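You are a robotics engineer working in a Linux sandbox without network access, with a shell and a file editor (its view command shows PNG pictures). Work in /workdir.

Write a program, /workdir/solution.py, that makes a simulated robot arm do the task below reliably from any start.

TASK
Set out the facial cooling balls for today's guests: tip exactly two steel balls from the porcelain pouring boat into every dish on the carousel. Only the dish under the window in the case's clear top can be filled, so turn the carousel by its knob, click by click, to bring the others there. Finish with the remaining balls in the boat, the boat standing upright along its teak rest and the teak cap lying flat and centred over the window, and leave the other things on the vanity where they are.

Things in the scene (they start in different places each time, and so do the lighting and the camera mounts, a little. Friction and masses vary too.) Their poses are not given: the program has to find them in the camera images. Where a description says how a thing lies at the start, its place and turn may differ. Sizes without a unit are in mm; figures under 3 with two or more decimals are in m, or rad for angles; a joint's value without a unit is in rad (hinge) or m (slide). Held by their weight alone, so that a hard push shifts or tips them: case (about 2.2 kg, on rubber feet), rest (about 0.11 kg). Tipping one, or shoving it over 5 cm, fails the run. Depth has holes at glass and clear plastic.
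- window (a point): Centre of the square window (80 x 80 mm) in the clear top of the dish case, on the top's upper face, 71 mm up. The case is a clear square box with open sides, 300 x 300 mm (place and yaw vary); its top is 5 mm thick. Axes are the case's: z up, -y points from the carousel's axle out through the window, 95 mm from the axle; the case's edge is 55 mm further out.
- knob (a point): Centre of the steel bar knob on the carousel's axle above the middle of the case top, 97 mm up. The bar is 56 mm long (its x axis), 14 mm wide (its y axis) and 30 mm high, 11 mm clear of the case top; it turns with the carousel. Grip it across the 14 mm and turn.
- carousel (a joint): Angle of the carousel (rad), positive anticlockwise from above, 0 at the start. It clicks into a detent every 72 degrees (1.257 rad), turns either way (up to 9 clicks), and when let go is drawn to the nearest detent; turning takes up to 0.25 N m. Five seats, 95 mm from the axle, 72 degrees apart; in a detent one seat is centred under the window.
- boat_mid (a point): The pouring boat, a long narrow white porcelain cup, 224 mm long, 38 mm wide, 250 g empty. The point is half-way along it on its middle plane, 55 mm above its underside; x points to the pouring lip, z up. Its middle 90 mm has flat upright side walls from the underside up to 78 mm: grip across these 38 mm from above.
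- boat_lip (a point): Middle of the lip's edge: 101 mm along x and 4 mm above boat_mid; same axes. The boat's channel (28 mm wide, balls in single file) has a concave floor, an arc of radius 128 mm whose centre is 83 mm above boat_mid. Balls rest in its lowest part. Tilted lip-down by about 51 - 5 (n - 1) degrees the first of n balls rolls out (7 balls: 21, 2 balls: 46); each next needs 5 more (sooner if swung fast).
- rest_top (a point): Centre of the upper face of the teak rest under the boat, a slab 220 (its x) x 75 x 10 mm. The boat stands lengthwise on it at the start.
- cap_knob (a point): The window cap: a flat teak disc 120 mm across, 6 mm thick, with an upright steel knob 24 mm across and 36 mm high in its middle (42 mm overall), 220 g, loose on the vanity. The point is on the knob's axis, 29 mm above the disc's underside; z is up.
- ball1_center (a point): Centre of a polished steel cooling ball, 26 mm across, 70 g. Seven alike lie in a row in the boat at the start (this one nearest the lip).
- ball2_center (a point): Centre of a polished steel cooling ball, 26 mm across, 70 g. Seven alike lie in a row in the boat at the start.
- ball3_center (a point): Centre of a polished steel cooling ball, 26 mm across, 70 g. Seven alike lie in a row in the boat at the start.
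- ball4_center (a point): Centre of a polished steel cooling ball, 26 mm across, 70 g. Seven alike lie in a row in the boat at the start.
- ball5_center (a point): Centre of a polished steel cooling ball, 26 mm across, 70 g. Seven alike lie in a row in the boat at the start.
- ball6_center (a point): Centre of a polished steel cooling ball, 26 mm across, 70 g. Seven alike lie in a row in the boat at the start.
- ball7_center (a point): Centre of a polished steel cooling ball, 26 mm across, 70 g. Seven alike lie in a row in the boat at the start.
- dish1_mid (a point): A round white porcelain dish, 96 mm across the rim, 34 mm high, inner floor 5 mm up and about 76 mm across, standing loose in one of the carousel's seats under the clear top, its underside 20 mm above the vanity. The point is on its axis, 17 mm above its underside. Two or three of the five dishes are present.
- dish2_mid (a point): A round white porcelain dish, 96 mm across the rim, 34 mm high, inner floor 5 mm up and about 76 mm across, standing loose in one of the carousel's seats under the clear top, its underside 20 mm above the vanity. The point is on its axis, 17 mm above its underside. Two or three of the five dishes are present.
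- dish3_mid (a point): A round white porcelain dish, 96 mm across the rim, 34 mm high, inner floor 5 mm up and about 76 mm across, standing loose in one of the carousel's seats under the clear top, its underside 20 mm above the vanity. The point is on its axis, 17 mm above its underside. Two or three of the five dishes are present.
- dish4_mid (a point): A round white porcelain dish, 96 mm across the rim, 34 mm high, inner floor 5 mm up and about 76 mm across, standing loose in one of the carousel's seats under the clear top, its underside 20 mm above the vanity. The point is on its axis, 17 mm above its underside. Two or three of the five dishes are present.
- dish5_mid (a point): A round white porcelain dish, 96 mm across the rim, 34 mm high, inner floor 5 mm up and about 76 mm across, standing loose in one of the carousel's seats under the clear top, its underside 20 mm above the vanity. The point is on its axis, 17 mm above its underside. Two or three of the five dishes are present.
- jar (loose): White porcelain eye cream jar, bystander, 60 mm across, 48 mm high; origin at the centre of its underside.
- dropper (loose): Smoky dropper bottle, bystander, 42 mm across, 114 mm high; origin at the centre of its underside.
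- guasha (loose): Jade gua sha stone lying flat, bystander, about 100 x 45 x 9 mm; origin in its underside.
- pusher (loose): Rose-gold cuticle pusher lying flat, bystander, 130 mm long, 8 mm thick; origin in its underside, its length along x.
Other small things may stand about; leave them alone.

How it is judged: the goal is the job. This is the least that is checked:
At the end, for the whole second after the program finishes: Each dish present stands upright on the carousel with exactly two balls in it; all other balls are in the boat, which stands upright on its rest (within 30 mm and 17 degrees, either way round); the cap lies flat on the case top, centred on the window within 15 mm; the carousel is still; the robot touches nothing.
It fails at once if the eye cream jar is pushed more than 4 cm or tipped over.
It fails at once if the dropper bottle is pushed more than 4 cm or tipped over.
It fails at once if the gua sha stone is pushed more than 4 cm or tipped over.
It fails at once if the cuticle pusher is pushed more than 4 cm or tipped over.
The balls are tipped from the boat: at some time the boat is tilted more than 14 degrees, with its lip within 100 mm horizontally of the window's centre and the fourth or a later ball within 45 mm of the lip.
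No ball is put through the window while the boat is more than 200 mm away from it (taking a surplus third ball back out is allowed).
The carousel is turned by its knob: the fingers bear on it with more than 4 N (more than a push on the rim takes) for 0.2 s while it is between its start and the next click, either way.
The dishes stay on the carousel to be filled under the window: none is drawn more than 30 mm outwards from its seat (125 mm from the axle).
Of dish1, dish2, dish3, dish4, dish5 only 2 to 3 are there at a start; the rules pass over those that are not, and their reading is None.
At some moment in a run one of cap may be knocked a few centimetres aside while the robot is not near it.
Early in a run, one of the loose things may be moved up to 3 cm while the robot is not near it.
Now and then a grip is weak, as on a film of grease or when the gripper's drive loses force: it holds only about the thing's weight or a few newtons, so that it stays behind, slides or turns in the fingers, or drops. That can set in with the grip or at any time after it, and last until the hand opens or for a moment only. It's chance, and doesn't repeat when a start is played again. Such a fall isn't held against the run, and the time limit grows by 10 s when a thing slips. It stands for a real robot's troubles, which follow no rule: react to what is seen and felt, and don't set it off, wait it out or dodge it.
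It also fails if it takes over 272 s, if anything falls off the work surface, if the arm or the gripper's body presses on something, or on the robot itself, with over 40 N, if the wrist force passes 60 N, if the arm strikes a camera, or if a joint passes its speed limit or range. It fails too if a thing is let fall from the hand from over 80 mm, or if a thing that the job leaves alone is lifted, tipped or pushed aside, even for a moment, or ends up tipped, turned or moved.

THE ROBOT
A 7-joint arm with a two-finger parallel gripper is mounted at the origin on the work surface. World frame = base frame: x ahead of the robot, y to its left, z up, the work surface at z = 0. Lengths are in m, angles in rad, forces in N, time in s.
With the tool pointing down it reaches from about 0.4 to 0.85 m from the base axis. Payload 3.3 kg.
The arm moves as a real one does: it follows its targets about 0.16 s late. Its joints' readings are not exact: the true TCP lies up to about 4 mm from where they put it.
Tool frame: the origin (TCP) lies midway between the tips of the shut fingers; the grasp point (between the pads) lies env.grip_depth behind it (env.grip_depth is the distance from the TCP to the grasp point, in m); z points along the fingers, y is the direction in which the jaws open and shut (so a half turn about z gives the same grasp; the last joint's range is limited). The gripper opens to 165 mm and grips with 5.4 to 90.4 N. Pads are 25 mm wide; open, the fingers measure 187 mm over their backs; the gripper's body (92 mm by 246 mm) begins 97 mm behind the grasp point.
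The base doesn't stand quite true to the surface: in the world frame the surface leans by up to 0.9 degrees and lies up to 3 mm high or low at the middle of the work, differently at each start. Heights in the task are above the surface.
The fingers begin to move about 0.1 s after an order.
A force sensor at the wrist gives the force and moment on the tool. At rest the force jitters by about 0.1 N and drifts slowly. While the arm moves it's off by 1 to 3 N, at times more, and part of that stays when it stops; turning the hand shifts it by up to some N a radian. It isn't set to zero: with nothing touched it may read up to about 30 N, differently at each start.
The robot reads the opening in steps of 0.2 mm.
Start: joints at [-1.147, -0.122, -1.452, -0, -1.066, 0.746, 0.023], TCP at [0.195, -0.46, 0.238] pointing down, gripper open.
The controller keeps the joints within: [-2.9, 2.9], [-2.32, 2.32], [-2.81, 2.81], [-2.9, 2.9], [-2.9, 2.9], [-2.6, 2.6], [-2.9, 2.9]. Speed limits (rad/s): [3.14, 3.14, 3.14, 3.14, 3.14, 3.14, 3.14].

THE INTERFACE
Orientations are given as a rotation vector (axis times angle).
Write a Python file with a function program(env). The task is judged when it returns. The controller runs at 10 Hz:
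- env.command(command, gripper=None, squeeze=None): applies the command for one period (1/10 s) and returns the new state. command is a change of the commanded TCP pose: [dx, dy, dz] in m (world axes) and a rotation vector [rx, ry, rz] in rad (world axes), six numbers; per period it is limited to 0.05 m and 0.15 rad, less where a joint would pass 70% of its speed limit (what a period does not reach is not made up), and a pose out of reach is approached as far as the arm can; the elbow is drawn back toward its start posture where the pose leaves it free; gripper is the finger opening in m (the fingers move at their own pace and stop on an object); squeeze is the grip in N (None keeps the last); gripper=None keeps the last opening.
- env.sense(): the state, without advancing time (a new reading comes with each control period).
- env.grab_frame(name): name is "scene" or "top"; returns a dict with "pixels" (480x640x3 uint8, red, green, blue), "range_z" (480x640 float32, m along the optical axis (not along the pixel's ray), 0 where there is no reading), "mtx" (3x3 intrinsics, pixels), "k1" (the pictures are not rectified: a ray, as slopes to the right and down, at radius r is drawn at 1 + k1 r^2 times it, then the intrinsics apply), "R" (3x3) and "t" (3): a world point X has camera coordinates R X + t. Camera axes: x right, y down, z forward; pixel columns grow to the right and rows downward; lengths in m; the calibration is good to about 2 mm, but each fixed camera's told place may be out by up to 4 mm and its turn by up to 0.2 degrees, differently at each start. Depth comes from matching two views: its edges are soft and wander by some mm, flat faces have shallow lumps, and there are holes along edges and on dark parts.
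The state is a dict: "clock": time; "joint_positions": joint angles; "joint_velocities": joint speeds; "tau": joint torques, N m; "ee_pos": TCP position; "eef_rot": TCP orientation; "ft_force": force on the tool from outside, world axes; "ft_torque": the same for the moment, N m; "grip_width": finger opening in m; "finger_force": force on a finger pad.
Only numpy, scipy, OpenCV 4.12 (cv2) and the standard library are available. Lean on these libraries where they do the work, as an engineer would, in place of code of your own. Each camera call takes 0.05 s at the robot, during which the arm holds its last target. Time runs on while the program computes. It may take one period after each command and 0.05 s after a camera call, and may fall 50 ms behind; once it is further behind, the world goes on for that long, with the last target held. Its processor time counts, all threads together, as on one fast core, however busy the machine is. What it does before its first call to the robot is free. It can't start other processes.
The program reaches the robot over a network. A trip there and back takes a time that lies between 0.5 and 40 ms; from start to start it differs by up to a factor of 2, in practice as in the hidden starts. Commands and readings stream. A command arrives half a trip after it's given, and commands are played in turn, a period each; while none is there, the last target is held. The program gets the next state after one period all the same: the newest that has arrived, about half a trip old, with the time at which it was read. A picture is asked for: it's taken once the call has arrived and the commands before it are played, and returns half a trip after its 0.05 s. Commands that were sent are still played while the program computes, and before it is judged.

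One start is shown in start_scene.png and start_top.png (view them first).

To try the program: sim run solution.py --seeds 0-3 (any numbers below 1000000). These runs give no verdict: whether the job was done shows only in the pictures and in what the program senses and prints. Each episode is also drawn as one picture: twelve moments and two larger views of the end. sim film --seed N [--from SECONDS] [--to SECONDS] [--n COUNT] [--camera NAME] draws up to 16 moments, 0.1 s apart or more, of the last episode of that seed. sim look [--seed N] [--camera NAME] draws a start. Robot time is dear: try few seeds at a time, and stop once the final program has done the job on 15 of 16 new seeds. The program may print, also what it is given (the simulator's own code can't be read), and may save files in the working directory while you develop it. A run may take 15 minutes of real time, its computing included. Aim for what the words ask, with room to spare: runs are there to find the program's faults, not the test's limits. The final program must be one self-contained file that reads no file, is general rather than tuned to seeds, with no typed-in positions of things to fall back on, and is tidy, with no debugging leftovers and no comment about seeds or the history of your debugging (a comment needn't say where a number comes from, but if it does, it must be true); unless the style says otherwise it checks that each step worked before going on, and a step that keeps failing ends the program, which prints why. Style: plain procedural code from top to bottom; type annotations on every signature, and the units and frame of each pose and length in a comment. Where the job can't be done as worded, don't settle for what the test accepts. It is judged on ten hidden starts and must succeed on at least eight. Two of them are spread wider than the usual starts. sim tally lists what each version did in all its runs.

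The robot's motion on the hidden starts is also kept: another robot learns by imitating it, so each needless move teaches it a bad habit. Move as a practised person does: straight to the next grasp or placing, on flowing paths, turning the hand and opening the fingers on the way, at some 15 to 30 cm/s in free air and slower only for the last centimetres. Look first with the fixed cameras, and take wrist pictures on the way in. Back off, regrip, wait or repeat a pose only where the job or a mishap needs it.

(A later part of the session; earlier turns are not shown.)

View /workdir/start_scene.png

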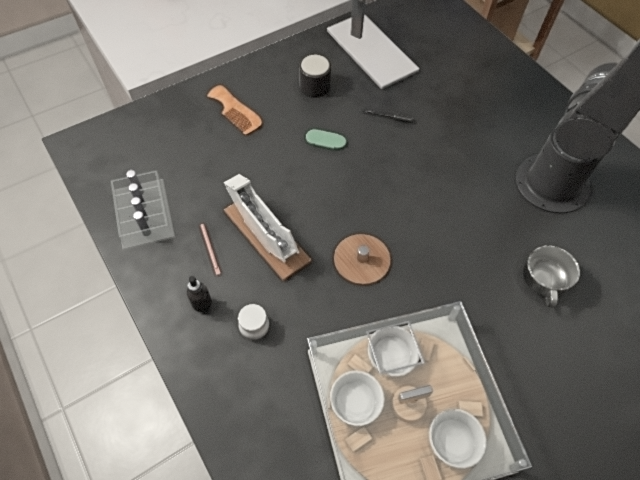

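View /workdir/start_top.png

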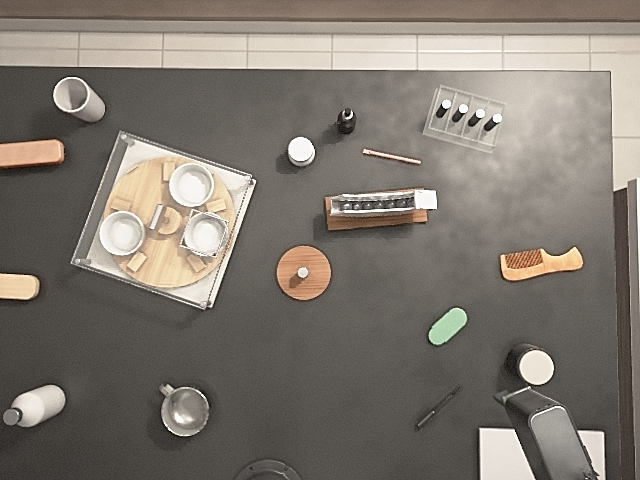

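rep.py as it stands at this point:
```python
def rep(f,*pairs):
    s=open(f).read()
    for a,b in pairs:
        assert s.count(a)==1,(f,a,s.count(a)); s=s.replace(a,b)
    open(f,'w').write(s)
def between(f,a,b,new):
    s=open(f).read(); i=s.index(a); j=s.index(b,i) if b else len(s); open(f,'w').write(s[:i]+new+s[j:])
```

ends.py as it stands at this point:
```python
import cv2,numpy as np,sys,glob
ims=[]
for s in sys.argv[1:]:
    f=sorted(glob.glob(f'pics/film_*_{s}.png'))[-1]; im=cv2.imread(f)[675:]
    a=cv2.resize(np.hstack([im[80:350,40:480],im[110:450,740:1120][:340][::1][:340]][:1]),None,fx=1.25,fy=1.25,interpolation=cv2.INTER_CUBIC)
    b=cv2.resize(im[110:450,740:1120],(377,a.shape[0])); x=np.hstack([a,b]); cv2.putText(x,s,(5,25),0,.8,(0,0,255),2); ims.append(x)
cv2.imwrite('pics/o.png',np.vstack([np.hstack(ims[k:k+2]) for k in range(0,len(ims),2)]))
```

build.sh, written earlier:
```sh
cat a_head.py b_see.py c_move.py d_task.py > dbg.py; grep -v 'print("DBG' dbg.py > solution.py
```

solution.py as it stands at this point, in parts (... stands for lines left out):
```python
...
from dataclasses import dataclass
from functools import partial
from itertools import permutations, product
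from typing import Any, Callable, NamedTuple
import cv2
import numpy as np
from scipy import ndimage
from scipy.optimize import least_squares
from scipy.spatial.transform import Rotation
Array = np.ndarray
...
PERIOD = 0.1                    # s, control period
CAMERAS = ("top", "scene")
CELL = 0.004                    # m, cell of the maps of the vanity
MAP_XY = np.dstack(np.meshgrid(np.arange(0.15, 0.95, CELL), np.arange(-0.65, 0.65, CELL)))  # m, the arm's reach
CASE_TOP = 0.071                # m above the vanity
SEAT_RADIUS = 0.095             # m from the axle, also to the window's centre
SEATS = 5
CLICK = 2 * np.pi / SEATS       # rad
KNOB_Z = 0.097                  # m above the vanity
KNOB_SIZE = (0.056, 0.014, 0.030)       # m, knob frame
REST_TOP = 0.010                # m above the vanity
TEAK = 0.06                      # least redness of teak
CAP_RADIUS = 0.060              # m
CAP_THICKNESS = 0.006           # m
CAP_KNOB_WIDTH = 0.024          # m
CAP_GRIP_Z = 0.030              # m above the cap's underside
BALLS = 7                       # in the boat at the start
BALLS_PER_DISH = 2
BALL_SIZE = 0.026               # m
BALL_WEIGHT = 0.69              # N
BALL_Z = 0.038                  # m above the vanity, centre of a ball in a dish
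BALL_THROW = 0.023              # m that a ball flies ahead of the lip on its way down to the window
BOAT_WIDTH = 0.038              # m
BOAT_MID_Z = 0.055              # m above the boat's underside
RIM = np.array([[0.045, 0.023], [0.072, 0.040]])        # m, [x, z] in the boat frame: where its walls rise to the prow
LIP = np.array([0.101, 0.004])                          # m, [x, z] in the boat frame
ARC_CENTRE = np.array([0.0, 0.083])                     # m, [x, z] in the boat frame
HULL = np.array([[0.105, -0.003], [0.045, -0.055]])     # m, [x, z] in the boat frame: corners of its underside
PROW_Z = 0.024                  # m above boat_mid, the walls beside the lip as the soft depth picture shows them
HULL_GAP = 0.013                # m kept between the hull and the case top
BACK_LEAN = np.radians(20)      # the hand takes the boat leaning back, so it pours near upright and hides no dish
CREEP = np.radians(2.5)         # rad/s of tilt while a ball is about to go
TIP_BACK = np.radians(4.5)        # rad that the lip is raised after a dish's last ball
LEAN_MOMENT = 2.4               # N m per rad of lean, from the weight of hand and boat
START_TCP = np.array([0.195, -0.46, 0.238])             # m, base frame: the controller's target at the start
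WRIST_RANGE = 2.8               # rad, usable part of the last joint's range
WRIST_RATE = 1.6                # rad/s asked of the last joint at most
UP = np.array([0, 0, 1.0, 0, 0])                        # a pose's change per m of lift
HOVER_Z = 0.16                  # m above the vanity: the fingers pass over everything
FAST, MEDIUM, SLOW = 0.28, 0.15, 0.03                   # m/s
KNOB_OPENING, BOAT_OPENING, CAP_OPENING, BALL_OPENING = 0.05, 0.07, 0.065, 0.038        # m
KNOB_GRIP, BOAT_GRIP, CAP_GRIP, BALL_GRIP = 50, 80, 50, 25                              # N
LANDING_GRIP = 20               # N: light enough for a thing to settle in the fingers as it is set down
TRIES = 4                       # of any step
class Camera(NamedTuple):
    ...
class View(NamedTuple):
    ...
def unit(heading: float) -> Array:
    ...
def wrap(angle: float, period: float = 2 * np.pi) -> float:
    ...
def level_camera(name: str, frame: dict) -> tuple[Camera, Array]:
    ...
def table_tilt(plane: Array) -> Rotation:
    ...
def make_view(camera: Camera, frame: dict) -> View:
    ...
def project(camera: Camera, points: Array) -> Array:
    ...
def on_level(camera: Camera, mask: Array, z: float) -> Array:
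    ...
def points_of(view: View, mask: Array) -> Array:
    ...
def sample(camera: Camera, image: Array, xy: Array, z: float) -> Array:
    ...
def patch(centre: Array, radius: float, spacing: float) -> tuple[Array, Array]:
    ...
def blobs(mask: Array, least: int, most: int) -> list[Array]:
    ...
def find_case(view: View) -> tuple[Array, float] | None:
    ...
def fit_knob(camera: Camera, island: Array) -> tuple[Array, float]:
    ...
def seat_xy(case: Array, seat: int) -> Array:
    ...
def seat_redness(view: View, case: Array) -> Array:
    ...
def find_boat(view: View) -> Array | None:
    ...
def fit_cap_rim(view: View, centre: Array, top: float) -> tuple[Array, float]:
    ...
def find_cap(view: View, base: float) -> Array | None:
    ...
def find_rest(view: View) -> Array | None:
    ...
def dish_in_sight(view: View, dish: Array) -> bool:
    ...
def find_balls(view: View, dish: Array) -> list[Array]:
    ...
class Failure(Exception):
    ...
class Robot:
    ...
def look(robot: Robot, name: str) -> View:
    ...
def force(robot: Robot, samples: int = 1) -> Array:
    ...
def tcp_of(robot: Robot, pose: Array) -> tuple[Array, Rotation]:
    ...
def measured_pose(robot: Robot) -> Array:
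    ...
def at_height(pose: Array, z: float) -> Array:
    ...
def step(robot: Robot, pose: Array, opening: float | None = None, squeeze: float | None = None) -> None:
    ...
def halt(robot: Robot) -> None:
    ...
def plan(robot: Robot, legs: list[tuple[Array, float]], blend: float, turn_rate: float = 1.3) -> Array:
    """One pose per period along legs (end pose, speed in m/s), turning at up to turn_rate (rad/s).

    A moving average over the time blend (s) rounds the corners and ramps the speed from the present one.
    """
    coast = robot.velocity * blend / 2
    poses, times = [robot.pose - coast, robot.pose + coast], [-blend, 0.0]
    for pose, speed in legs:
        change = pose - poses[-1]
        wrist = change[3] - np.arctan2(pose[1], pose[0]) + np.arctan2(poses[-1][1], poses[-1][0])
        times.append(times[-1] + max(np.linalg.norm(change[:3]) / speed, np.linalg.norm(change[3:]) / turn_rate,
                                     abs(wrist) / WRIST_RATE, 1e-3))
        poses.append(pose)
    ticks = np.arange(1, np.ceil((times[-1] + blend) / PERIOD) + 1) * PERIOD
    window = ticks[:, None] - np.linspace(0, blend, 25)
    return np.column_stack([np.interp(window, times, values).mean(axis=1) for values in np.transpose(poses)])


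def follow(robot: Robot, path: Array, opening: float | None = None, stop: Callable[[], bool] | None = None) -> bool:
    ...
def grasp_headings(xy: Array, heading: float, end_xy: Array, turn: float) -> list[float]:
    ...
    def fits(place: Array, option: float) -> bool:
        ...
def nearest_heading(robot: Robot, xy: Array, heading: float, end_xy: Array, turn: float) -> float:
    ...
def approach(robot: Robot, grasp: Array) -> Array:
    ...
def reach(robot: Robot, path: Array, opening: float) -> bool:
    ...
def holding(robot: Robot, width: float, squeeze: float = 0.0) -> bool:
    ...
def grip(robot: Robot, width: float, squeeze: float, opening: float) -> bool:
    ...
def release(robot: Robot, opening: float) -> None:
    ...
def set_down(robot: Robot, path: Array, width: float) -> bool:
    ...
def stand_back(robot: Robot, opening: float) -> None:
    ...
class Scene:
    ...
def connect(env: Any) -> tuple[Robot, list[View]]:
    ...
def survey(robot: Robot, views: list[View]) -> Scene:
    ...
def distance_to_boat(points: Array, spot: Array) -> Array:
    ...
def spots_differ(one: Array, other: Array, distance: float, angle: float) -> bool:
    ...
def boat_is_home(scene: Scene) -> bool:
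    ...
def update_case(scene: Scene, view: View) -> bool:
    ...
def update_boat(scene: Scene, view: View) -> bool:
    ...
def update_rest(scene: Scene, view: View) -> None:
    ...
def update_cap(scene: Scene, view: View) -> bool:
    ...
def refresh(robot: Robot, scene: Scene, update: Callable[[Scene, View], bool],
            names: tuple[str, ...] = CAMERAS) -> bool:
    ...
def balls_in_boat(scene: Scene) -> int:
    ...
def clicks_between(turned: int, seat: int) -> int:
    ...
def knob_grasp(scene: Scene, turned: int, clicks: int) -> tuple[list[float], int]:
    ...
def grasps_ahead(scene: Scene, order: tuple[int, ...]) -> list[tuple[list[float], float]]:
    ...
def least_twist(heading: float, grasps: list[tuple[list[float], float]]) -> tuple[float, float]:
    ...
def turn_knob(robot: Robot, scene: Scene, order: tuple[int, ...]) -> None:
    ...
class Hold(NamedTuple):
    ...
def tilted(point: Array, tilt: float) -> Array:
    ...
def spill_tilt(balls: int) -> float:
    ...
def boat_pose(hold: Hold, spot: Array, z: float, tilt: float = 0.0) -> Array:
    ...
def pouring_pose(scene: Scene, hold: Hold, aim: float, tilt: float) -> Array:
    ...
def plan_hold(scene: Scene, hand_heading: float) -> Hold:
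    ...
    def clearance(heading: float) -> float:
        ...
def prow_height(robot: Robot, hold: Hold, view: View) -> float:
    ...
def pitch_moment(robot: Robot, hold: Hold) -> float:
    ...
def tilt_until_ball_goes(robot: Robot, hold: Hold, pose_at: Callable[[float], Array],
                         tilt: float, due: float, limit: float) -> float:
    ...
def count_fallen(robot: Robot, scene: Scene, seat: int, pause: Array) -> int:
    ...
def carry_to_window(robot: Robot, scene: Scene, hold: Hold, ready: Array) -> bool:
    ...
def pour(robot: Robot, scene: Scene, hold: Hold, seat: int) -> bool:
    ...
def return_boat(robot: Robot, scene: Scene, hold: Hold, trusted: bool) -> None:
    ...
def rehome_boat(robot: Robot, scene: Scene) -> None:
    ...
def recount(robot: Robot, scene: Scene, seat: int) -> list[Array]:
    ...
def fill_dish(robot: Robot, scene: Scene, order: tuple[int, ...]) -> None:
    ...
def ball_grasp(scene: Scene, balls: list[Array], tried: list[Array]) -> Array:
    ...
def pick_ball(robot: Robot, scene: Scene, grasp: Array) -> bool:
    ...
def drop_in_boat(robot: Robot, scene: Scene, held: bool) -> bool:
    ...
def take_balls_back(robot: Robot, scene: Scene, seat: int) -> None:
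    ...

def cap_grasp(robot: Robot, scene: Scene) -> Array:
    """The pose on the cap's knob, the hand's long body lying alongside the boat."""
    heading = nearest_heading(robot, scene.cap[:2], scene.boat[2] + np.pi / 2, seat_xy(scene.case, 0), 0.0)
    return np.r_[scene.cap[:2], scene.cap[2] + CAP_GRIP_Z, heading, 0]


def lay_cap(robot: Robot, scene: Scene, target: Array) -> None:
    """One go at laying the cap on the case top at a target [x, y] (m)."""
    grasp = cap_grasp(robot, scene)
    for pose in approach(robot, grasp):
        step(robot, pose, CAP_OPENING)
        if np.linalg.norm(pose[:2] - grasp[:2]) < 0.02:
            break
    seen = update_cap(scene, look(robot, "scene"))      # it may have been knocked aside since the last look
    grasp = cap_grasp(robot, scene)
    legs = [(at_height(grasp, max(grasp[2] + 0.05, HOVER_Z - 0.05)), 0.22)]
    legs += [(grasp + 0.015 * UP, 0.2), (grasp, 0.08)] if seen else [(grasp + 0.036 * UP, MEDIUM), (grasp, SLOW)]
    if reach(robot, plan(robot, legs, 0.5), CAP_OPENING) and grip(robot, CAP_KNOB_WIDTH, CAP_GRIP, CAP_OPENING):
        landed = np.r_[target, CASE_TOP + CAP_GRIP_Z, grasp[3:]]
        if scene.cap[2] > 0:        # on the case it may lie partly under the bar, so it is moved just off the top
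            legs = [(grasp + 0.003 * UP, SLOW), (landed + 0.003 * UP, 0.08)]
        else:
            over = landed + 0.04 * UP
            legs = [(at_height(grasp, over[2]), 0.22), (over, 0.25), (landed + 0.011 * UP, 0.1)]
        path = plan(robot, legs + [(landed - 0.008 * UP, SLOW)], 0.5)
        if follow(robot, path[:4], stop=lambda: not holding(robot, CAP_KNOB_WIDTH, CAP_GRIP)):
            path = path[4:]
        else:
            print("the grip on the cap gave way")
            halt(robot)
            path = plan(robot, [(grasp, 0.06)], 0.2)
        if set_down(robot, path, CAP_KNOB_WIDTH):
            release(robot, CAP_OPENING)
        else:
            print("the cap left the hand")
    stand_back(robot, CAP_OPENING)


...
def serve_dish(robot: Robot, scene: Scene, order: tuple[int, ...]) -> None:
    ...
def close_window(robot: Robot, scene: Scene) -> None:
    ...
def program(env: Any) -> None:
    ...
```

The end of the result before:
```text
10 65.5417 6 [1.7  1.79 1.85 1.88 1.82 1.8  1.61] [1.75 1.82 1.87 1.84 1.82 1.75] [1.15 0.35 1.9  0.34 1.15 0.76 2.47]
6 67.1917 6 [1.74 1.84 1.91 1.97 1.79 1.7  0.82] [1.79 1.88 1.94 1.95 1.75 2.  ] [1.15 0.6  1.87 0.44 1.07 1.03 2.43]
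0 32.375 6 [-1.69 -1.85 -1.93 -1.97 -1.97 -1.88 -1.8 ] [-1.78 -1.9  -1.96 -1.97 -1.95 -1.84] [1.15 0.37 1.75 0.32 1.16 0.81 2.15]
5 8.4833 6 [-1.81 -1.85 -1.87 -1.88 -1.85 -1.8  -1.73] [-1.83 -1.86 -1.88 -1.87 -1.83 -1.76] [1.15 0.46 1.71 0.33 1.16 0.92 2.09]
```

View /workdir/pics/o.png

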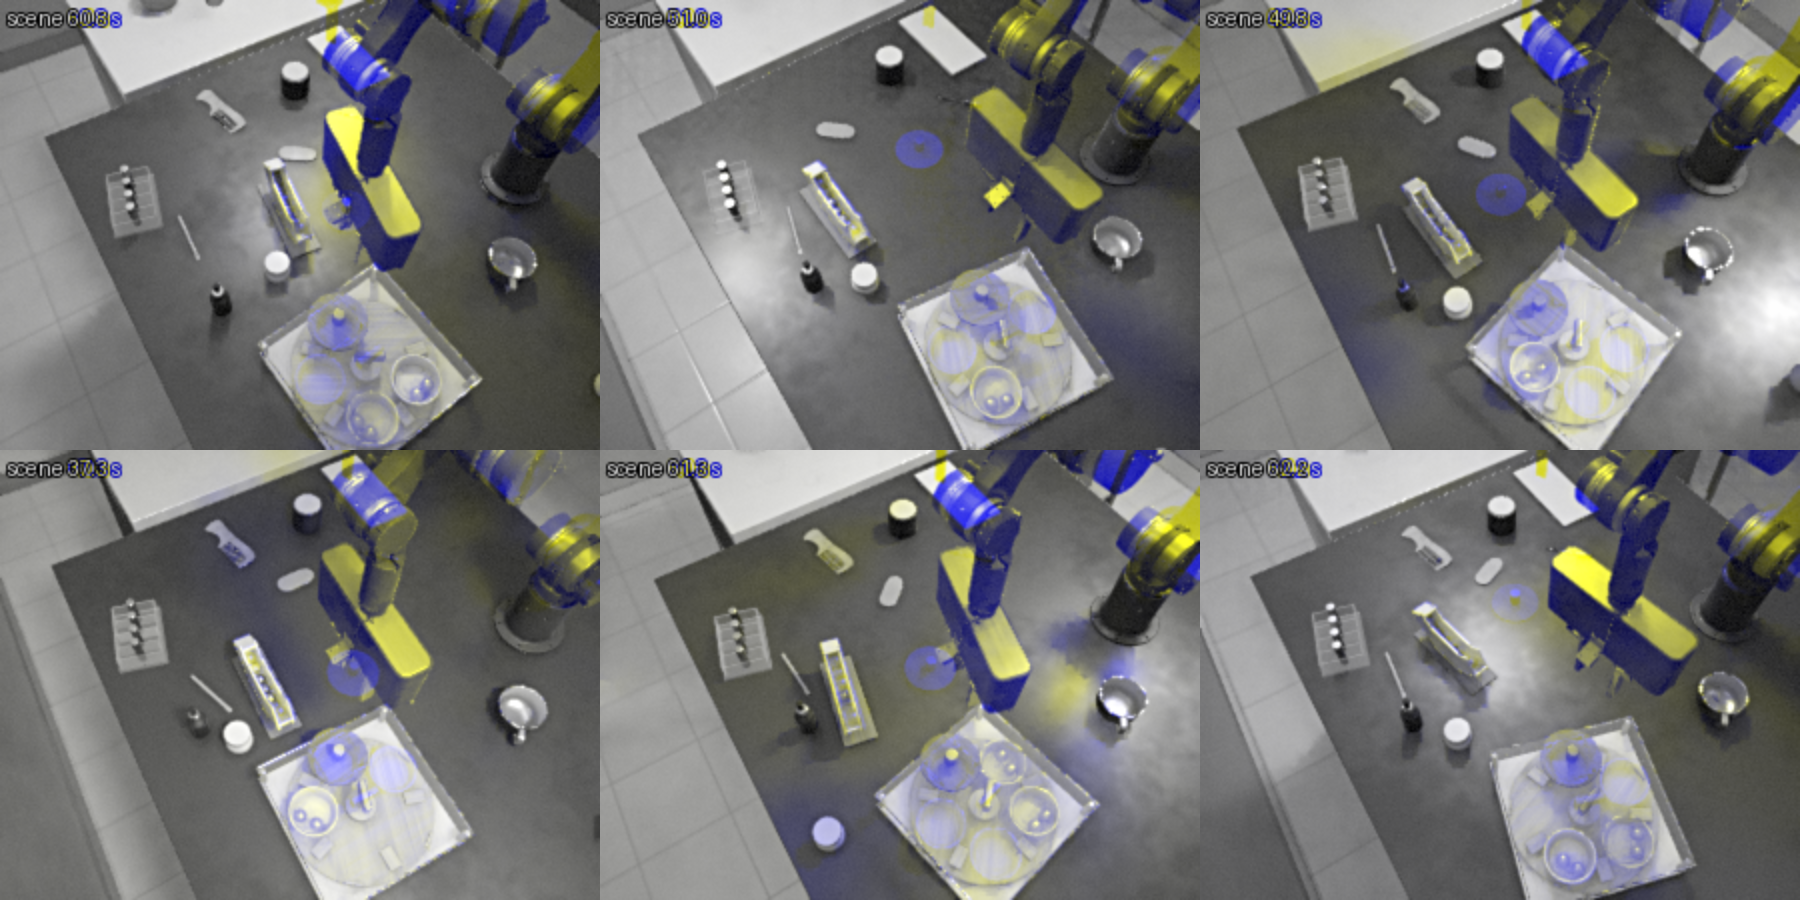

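```bash
cd /workdir; python3 - <<'E'
from rep import *
rep('c_move.py',("abs(wrist) / WRIST_RATE","(abs(wrist) + abs(change[4])) / WRIST_RATE"))
rep('d_task.py',('''            over = landed + 0.04 * UP
''','''            over = at_height(landed, cap_carry_level(scene, target) + CAP_GRIP_Z)
'''),('def lay_cap','''def cap_carry_level(scene: Scene, target: Array) -> float:
    """The height (m) for the cap's underside on its way to a target [x, y] (m): higher past the boat or tall things."""
    way = np.linspace(scene.cap[:2], target, 20)
    gap = min(distance_to_boat(way, scene.boat).min() - BOAT_WIDTH / 2,
              np.linalg.norm(scene.tall[:, None] - way, axis=2).min(initial=1))
    return CASE_TOP + 0.04 if gap > CAP_RADIUS + 0.015 else 0.145


def lay_cap'''),("(landed + 0.011 * UP, 0.1)]","(landed + 0.013 * UP, 0.12)]"))
E
sh build.sh; awk 'length>120{print FILENAME": "FNR}' solution.py; md5sum solution.py; sim run solution.py --seeds 200-207 | grep -v "has its 2\|drawn"; python3 ends.py 200 201 202 203 204 205 206 207
```

View /workdir/pics/o.png

```text
2fd916490d589241ac909d9c254b7e35  solution.py
seed 200: ran (68.41 s, 0.07 s of it while the program computed)
  peaks (forces smoothed over 0.04 s; joint_speed as a share of its limit): {'wrist_N': 14.7, 'joint_speed': 0.57}
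  printed:
    the cap lies over the window, 5 mm off its centre
    Done: 3 dishes filled, the boat on its rest, the window capped.
seed 201: ran (63.23 s)
  peaks (forces smoothed over 0.04 s; joint_speed as a share of its limit): {'wrist_N': 17.44, 'joint_speed': 0.46}
  printed:
    the cap lies over the window, 1 mm off its centre
    Done: 3 dishes filled, the boat on its rest, the window capped.
seed 202: ran (48.79 s, 0.05 s of it while the program computed)
  peaks (forces smoothed over 0.04 s; joint_speed as a share of its limit): {'wrist_N': 13.48, 'joint_speed': 0.45}
  printed:
    the cap lies over the window, 2 mm off its centre
    Done: 2 dishes filled, the boat on its rest, the window capped.
seed 203: ran (64.07 s, 0.07 s of it while the program computed)
  peaks (forces smoothed over 0.04 s; joint_speed as a share of its limit): {'wrist_N': 13.32, 'joint_speed': 0.48}
  printed:
    the cap lies over the window, 2 mm off its centre
    Done: 3 dishes filled, the boat on its rest, the window capped.
seed 204: ran (54.46 s)
  peaks (forces smoothed over 0.04 s; joint_speed as a share of its limit): {'wrist_N': 30.15, 'joint_speed': 0.57}
  printed:
    the grip on the cap gave way
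    the cap lies over the window, 4 mm off its centre
    Done: 2 dishes filled, the boat on its rest, the window capped.
seed 205: ran (66.06 s)
  peaks (forces smoothed over 0.04 s; joint_speed as a share of its limit): {'wrist_N': 16.93, 'joint_speed': 0.47}
  printed:
    the grip on the cap gave way
    the cap lies over the window, 1 mm off its centre
    Done: 3 dishes filled, the boat on its rest, the window capped.
seed 206: ran (63.28 s)
  peaks (forces smoothed over 0.04 s; joint_speed as a share of its limit): {'wrist_N': 20.0, 'joint_speed': 0.53}
  printed:
    the cap lies over the window, 1 mm off its centre
    Done: 3 dishes filled, the boat on its rest, the window capped.
seed 207: ran (51.33 s)
  peaks (forces smoothed over 0.04 s; joint_speed as a share of its limit): {'wrist_N': 17.55, 'joint_speed': 0.52}
  printed:
    the cap lies over the window, 0 mm off its centre
    Done: 2 dishes filled, the boat on its rest, the window capped.
8 run
```

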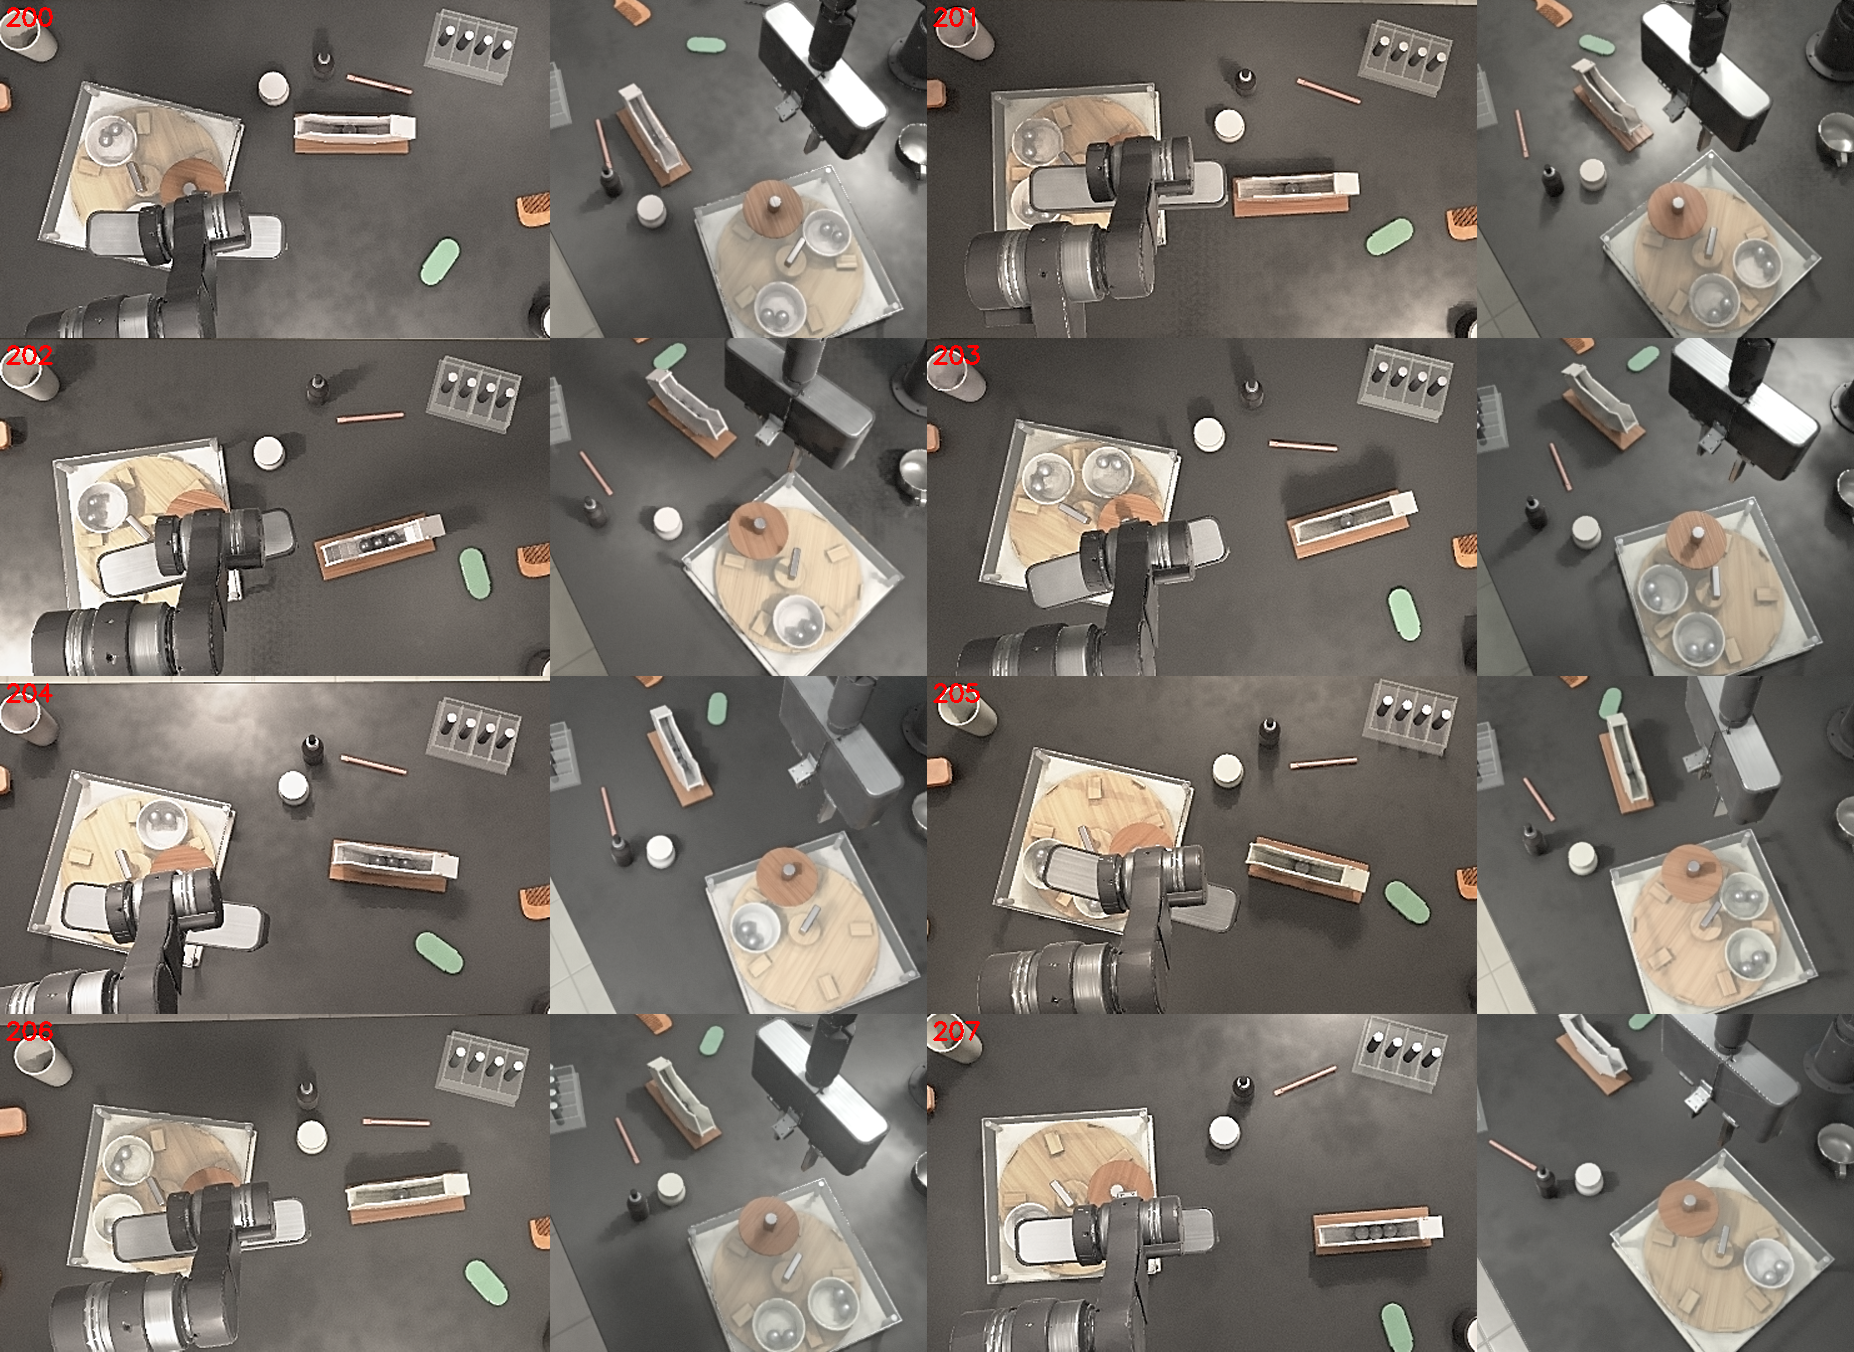

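```bash
cd /workdir; sim run solution.py --seeds 208-215 | grep -v "has its 2\|drawn"; python3 ends.py 208 209 210 211 212 213 214 215; python3 - <<'E'
import cv2,numpy as np,glob
o=[]
for s in range(200,216):
    im=cv2.imread(sorted(glob.glob(f'pics/film_*_{s}.png'))[-1]); a=cv2.cvtColor(im[:225,:300],6); b=cv2.cvtColor(im[450:675,900:1200],6)
    o.append(cv2.resize(np.dstack([a,b,b]),None,fx=1.6,fy=1.6))
cv2.imwrite('pics/o1.png',np.vstack([np.hstack(o[k:k+4]) for k in range(0,16,4)]))
E
```

View /workdir/pics/o.png

View /workdir/pics/o1.png

```text
seed 208: ran (80.3 s)
  peaks (forces smoothed over 0.04 s; joint_speed as a share of its limit): {'wrist_N': 18.7, 'joint_speed': 0.55}
  printed:
    the grip on the boat gave way
    taking a surplus ball back
    the cap lies over the window, 1 mm off its centre
    Done: 3 dishes filled, the boat on its rest, the window capped.
seed 209: ran (64.53 s)
  peaks (forces smoothed over 0.04 s; joint_speed as a share of its limit): {'wrist_N': 23.06, 'joint_speed': 0.43}
  printed:
    the cap lies over the window, 3 mm off its centre
    Done: 3 dishes filled, the boat on its rest, the window capped.
seed 210: ran (65.45 s)
  peaks (forces smoothed over 0.04 s; joint_speed as a share of its limit): {'wrist_N': 17.77, 'joint_speed': 0.39}
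  printed:
    the cap lies over the window, 6 mm off its centre
    Done: 3 dishes filled, the boat on its rest, the window capped.
seed 211: ran (38.67 s)
  peaks (forces smoothed over 0.04 s; joint_speed as a share of its limit): {'wrist_N': 21.77, 'joint_speed': 0.41}
  printed:
    the cap lies over the window, 3 mm off its centre
    Done: 2 dishes filled, the boat on its rest, the window capped.
seed 212: ran (49.85 s)
  peaks (forces smoothed over 0.04 s; joint_speed as a share of its limit): {'wrist_N': 15.29, 'joint_speed': 0.54}
  printed:
    the cap lies over the window, 3 mm off its centre
    Done: 2 dishes filled, the boat on its rest, the window capped.
seed 213: ran (70.99 s)
  peaks (forces smoothed over 0.04 s; joint_speed as a share of its limit): {'wrist_N': 13.33, 'joint_speed': 0.57}
  printed:
    the grip on the boat gave way
    the boat shifted in the hand
    the cap lies over the window, 1 mm off its centre
    Done: 3 dishes filled, the boat on its rest, the window capped.
seed 214: ran (65.88 s)
  peaks (forces smoothed over 0.04 s; joint_speed as a share of its limit): {'wrist_N': 20.06, 'joint_speed': 0.44}
  printed:
    the cap lies over the window, 1 mm off its centre
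    Done: 3 dishes filled, the boat on its rest, the window capped.
seed 215: ran (67.62 s)
  peaks (forces smoothed over 0.04 s; joint_speed as a share of its limit): {'wrist_N': 16.18, 'joint_speed': 0.46}
  printed:
    the grip on the boat gave way
    the cap lies over the window, 2 mm off its centre
    Done: 3 dishes filled, the boat on its rest, the window capped.
8 run
```

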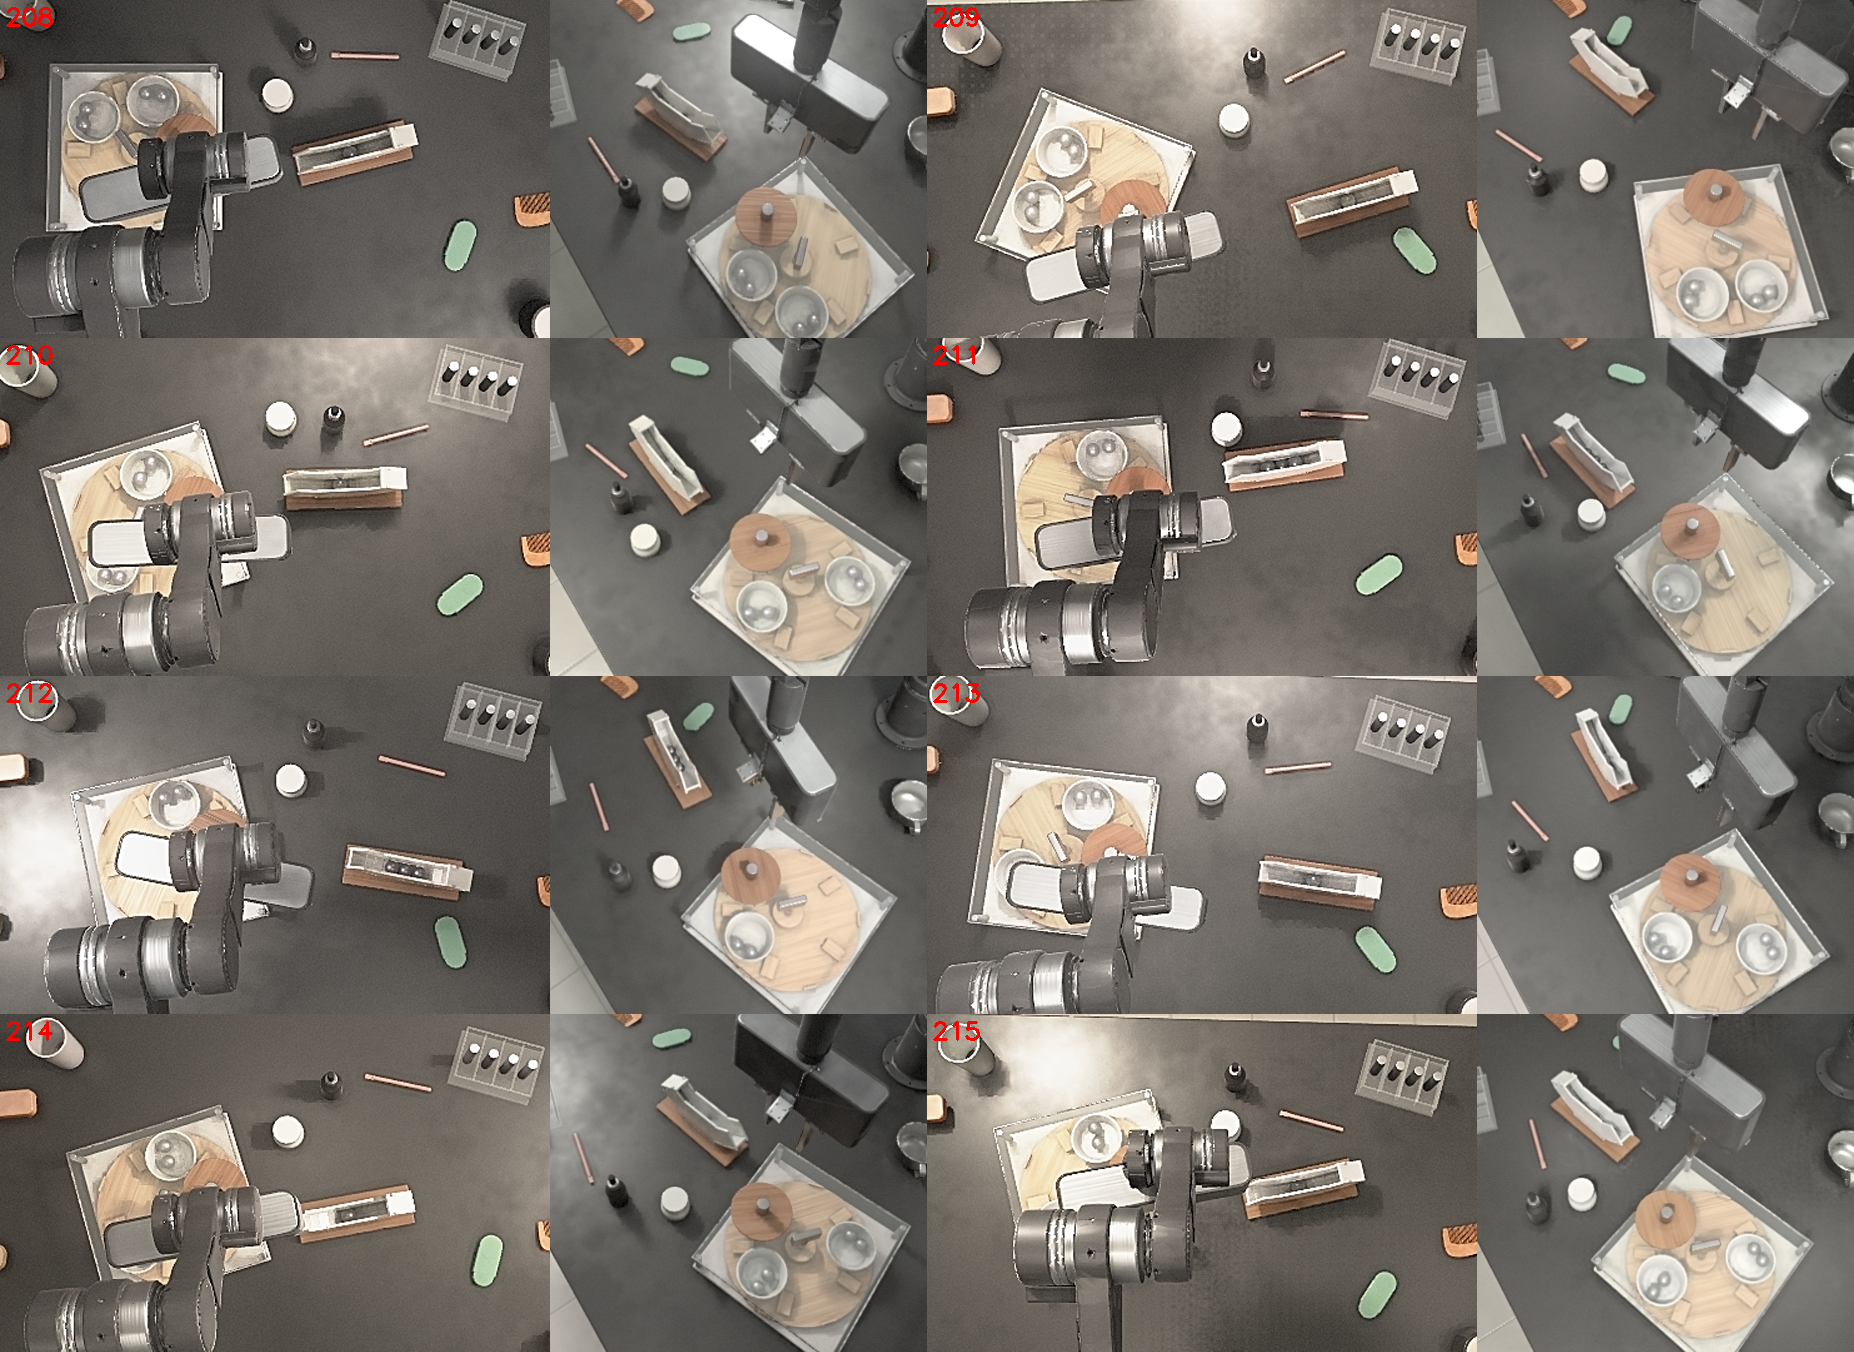

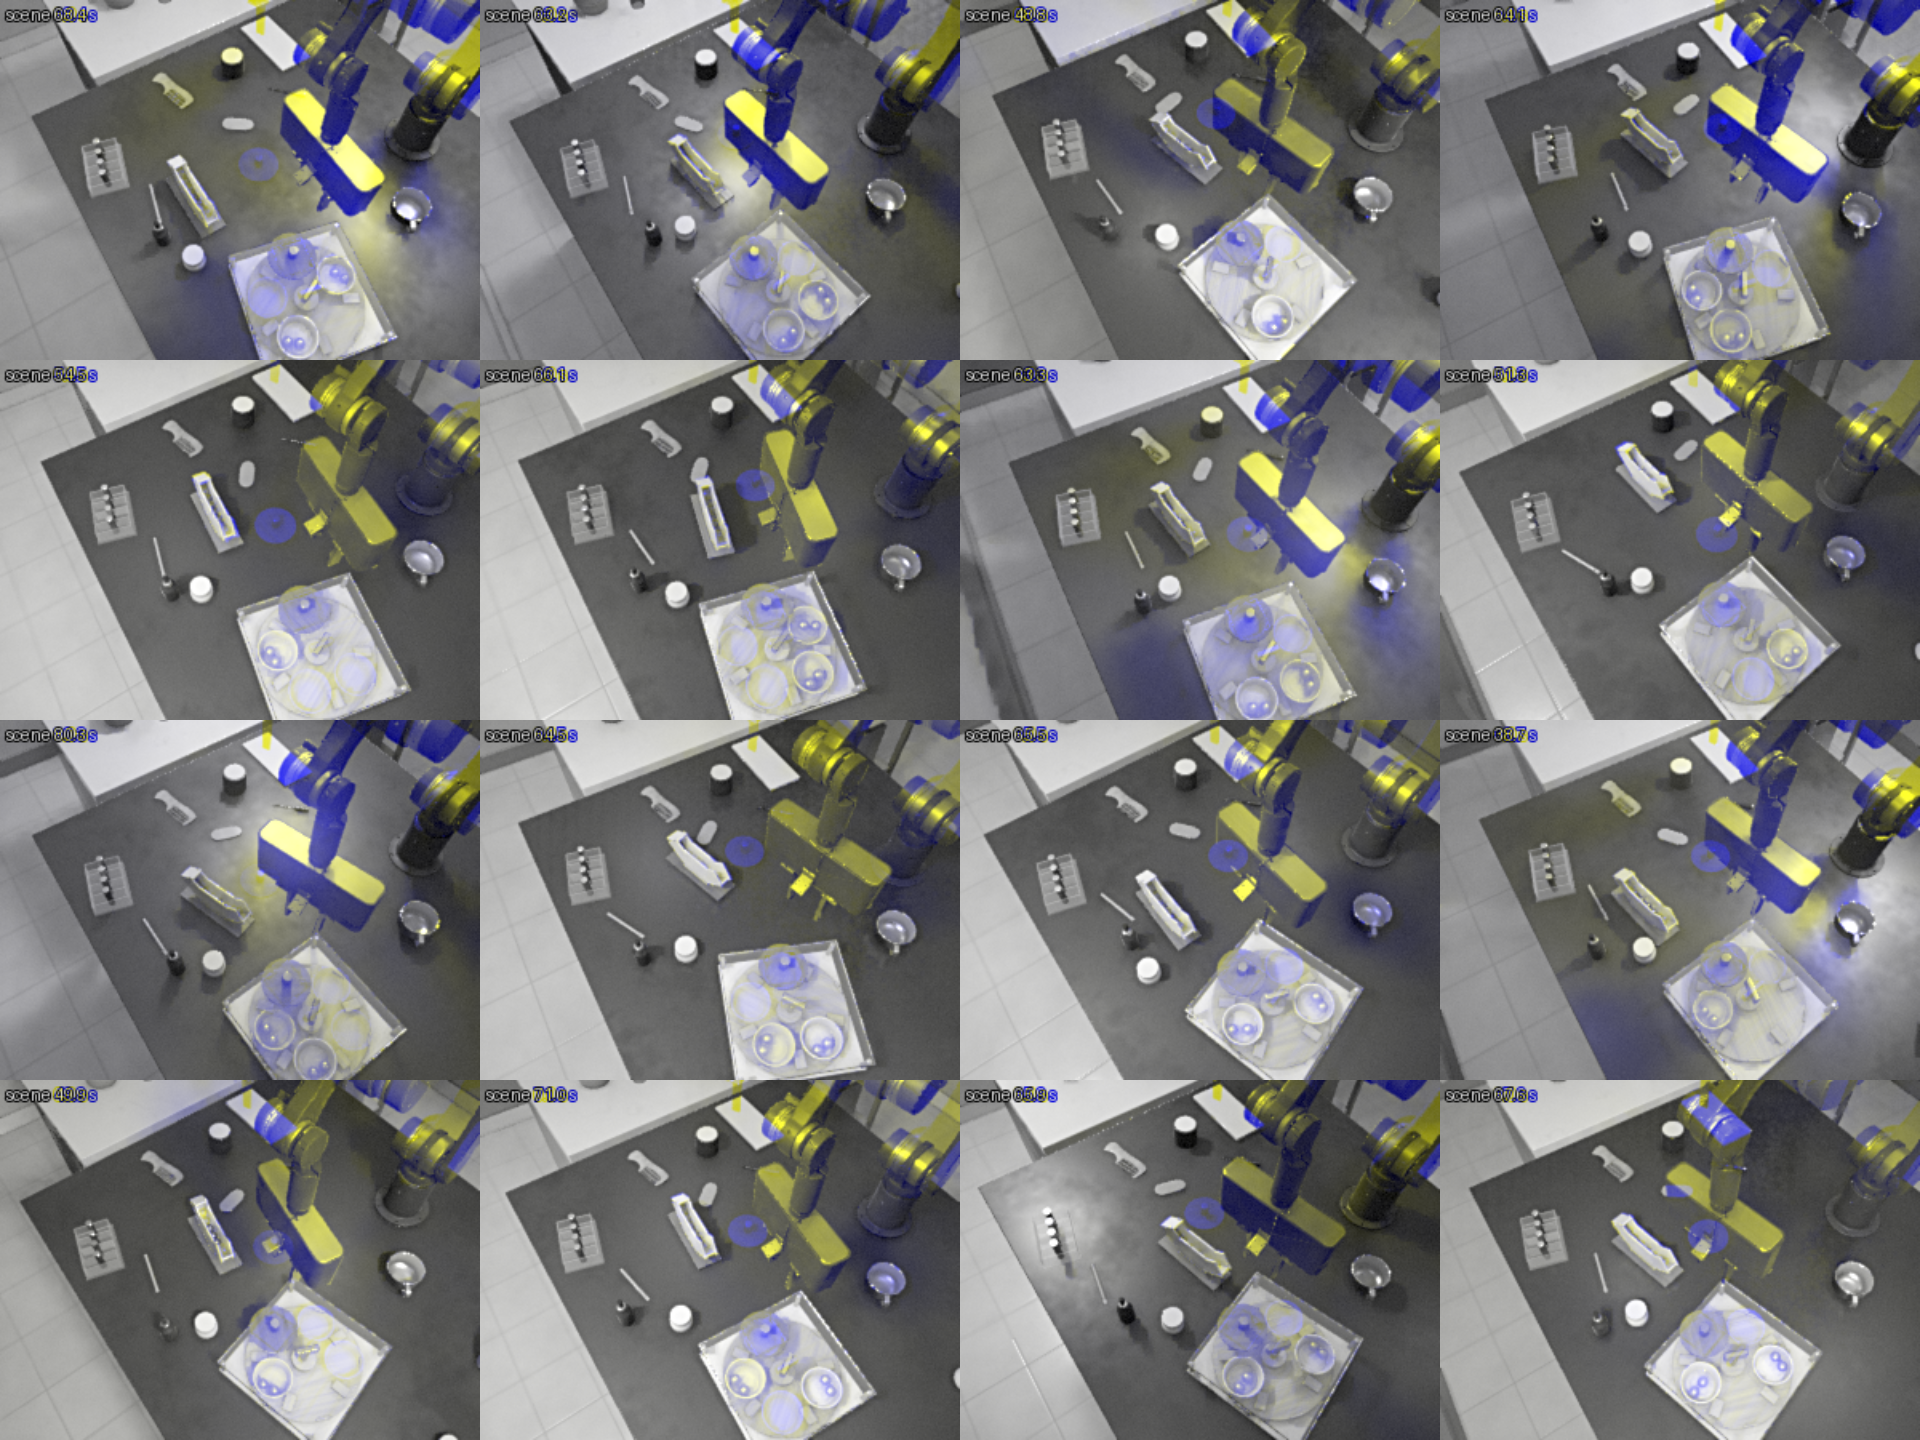

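```bash
cd /workdir; md5sum solution.py; grep -nic "dbg\|seed\|open(" solution.py; python3 - <<'E'
import ast,re
s=open('solution.py').read(); t=ast.parse(s)
for n in ast.walk(t):
    if isinstance(n,ast.FunctionDef) and (n.returns is None or any(a.annotation is None for a in n.args.args)): print('unannotated',n.name)
names=[n.name for n in t.body if isinstance(n,(ast.FunctionDef,ast.ClassDef))]+re.findall(r'(?m)^([A-Z_]+) =',s)
print('unused',[x for x in names if len(re.findall(r'\b'+x+r'\b',s))<2])
E
sim tally | tail -30; rm -rf data __pycache__
```

```text
2fd916490d589241ac909d9c254b7e35  solution.py
0
unused []
version 1, cap.py: 4 runs, on seeds 0-3; peak wrist force 0 N, highest fall 0 mm, largest shift of a thing to be left alone 0 mm
version 2, cap.py: 12 runs, on seeds 4-15; peak wrist force 0 N, highest fall 0 mm, largest shift of a thing to be left alone 0 mm
version 3, dev_e1.py: 2 runs, on seeds 3-4; peak wrist force 10 N, highest fall 93 mm, largest shift of a thing to be left alone 0 mm
version 4, dev_solution.py: 4 runs, on seeds 0-3; peak wrist force 22 N, highest fall 96 mm, largest shift of a thing to be left alone 0 mm
version 5, dev_solution.py: 4 runs, on seeds 5-8; peak wrist force 20 N, highest fall 93 mm, largest shift of a thing to be left alone 25 mm
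version 6, dev_solution.py: 4 runs, on seeds 6-9; peak wrist force 61 N, highest fall 88 mm, largest shift of a thing to be left alone 0 mm
version 7, dev_i1.py: 2 runs, on seeds 13-14; peak wrist force 15 N, highest fall 82 mm, largest shift of a thing to be left alone 3 mm
version 8, dev_i2.py: 2 runs, on seeds 10-11; peak wrist force 27 N, highest fall 95 mm, largest shift of a thing to be left alone 0 mm
version 9, dev_i3.py: 2 runs, on seeds 11-12; peak wrist force 22 N, highest fall 91 mm, largest shift of a thing to be left alone 0 mm
version 10, solution.py: 8 runs, on seeds 100-107; peak wrist force 21 N, highest fall 95 mm, largest shift of a thing to be left alone 0 mm
version 11, solution.py as it stands: 16 runs, on seeds 200-215; peak wrist force 30 N, highest fall 96 mm, largest shift of a thing to be left alone 0 mm
```

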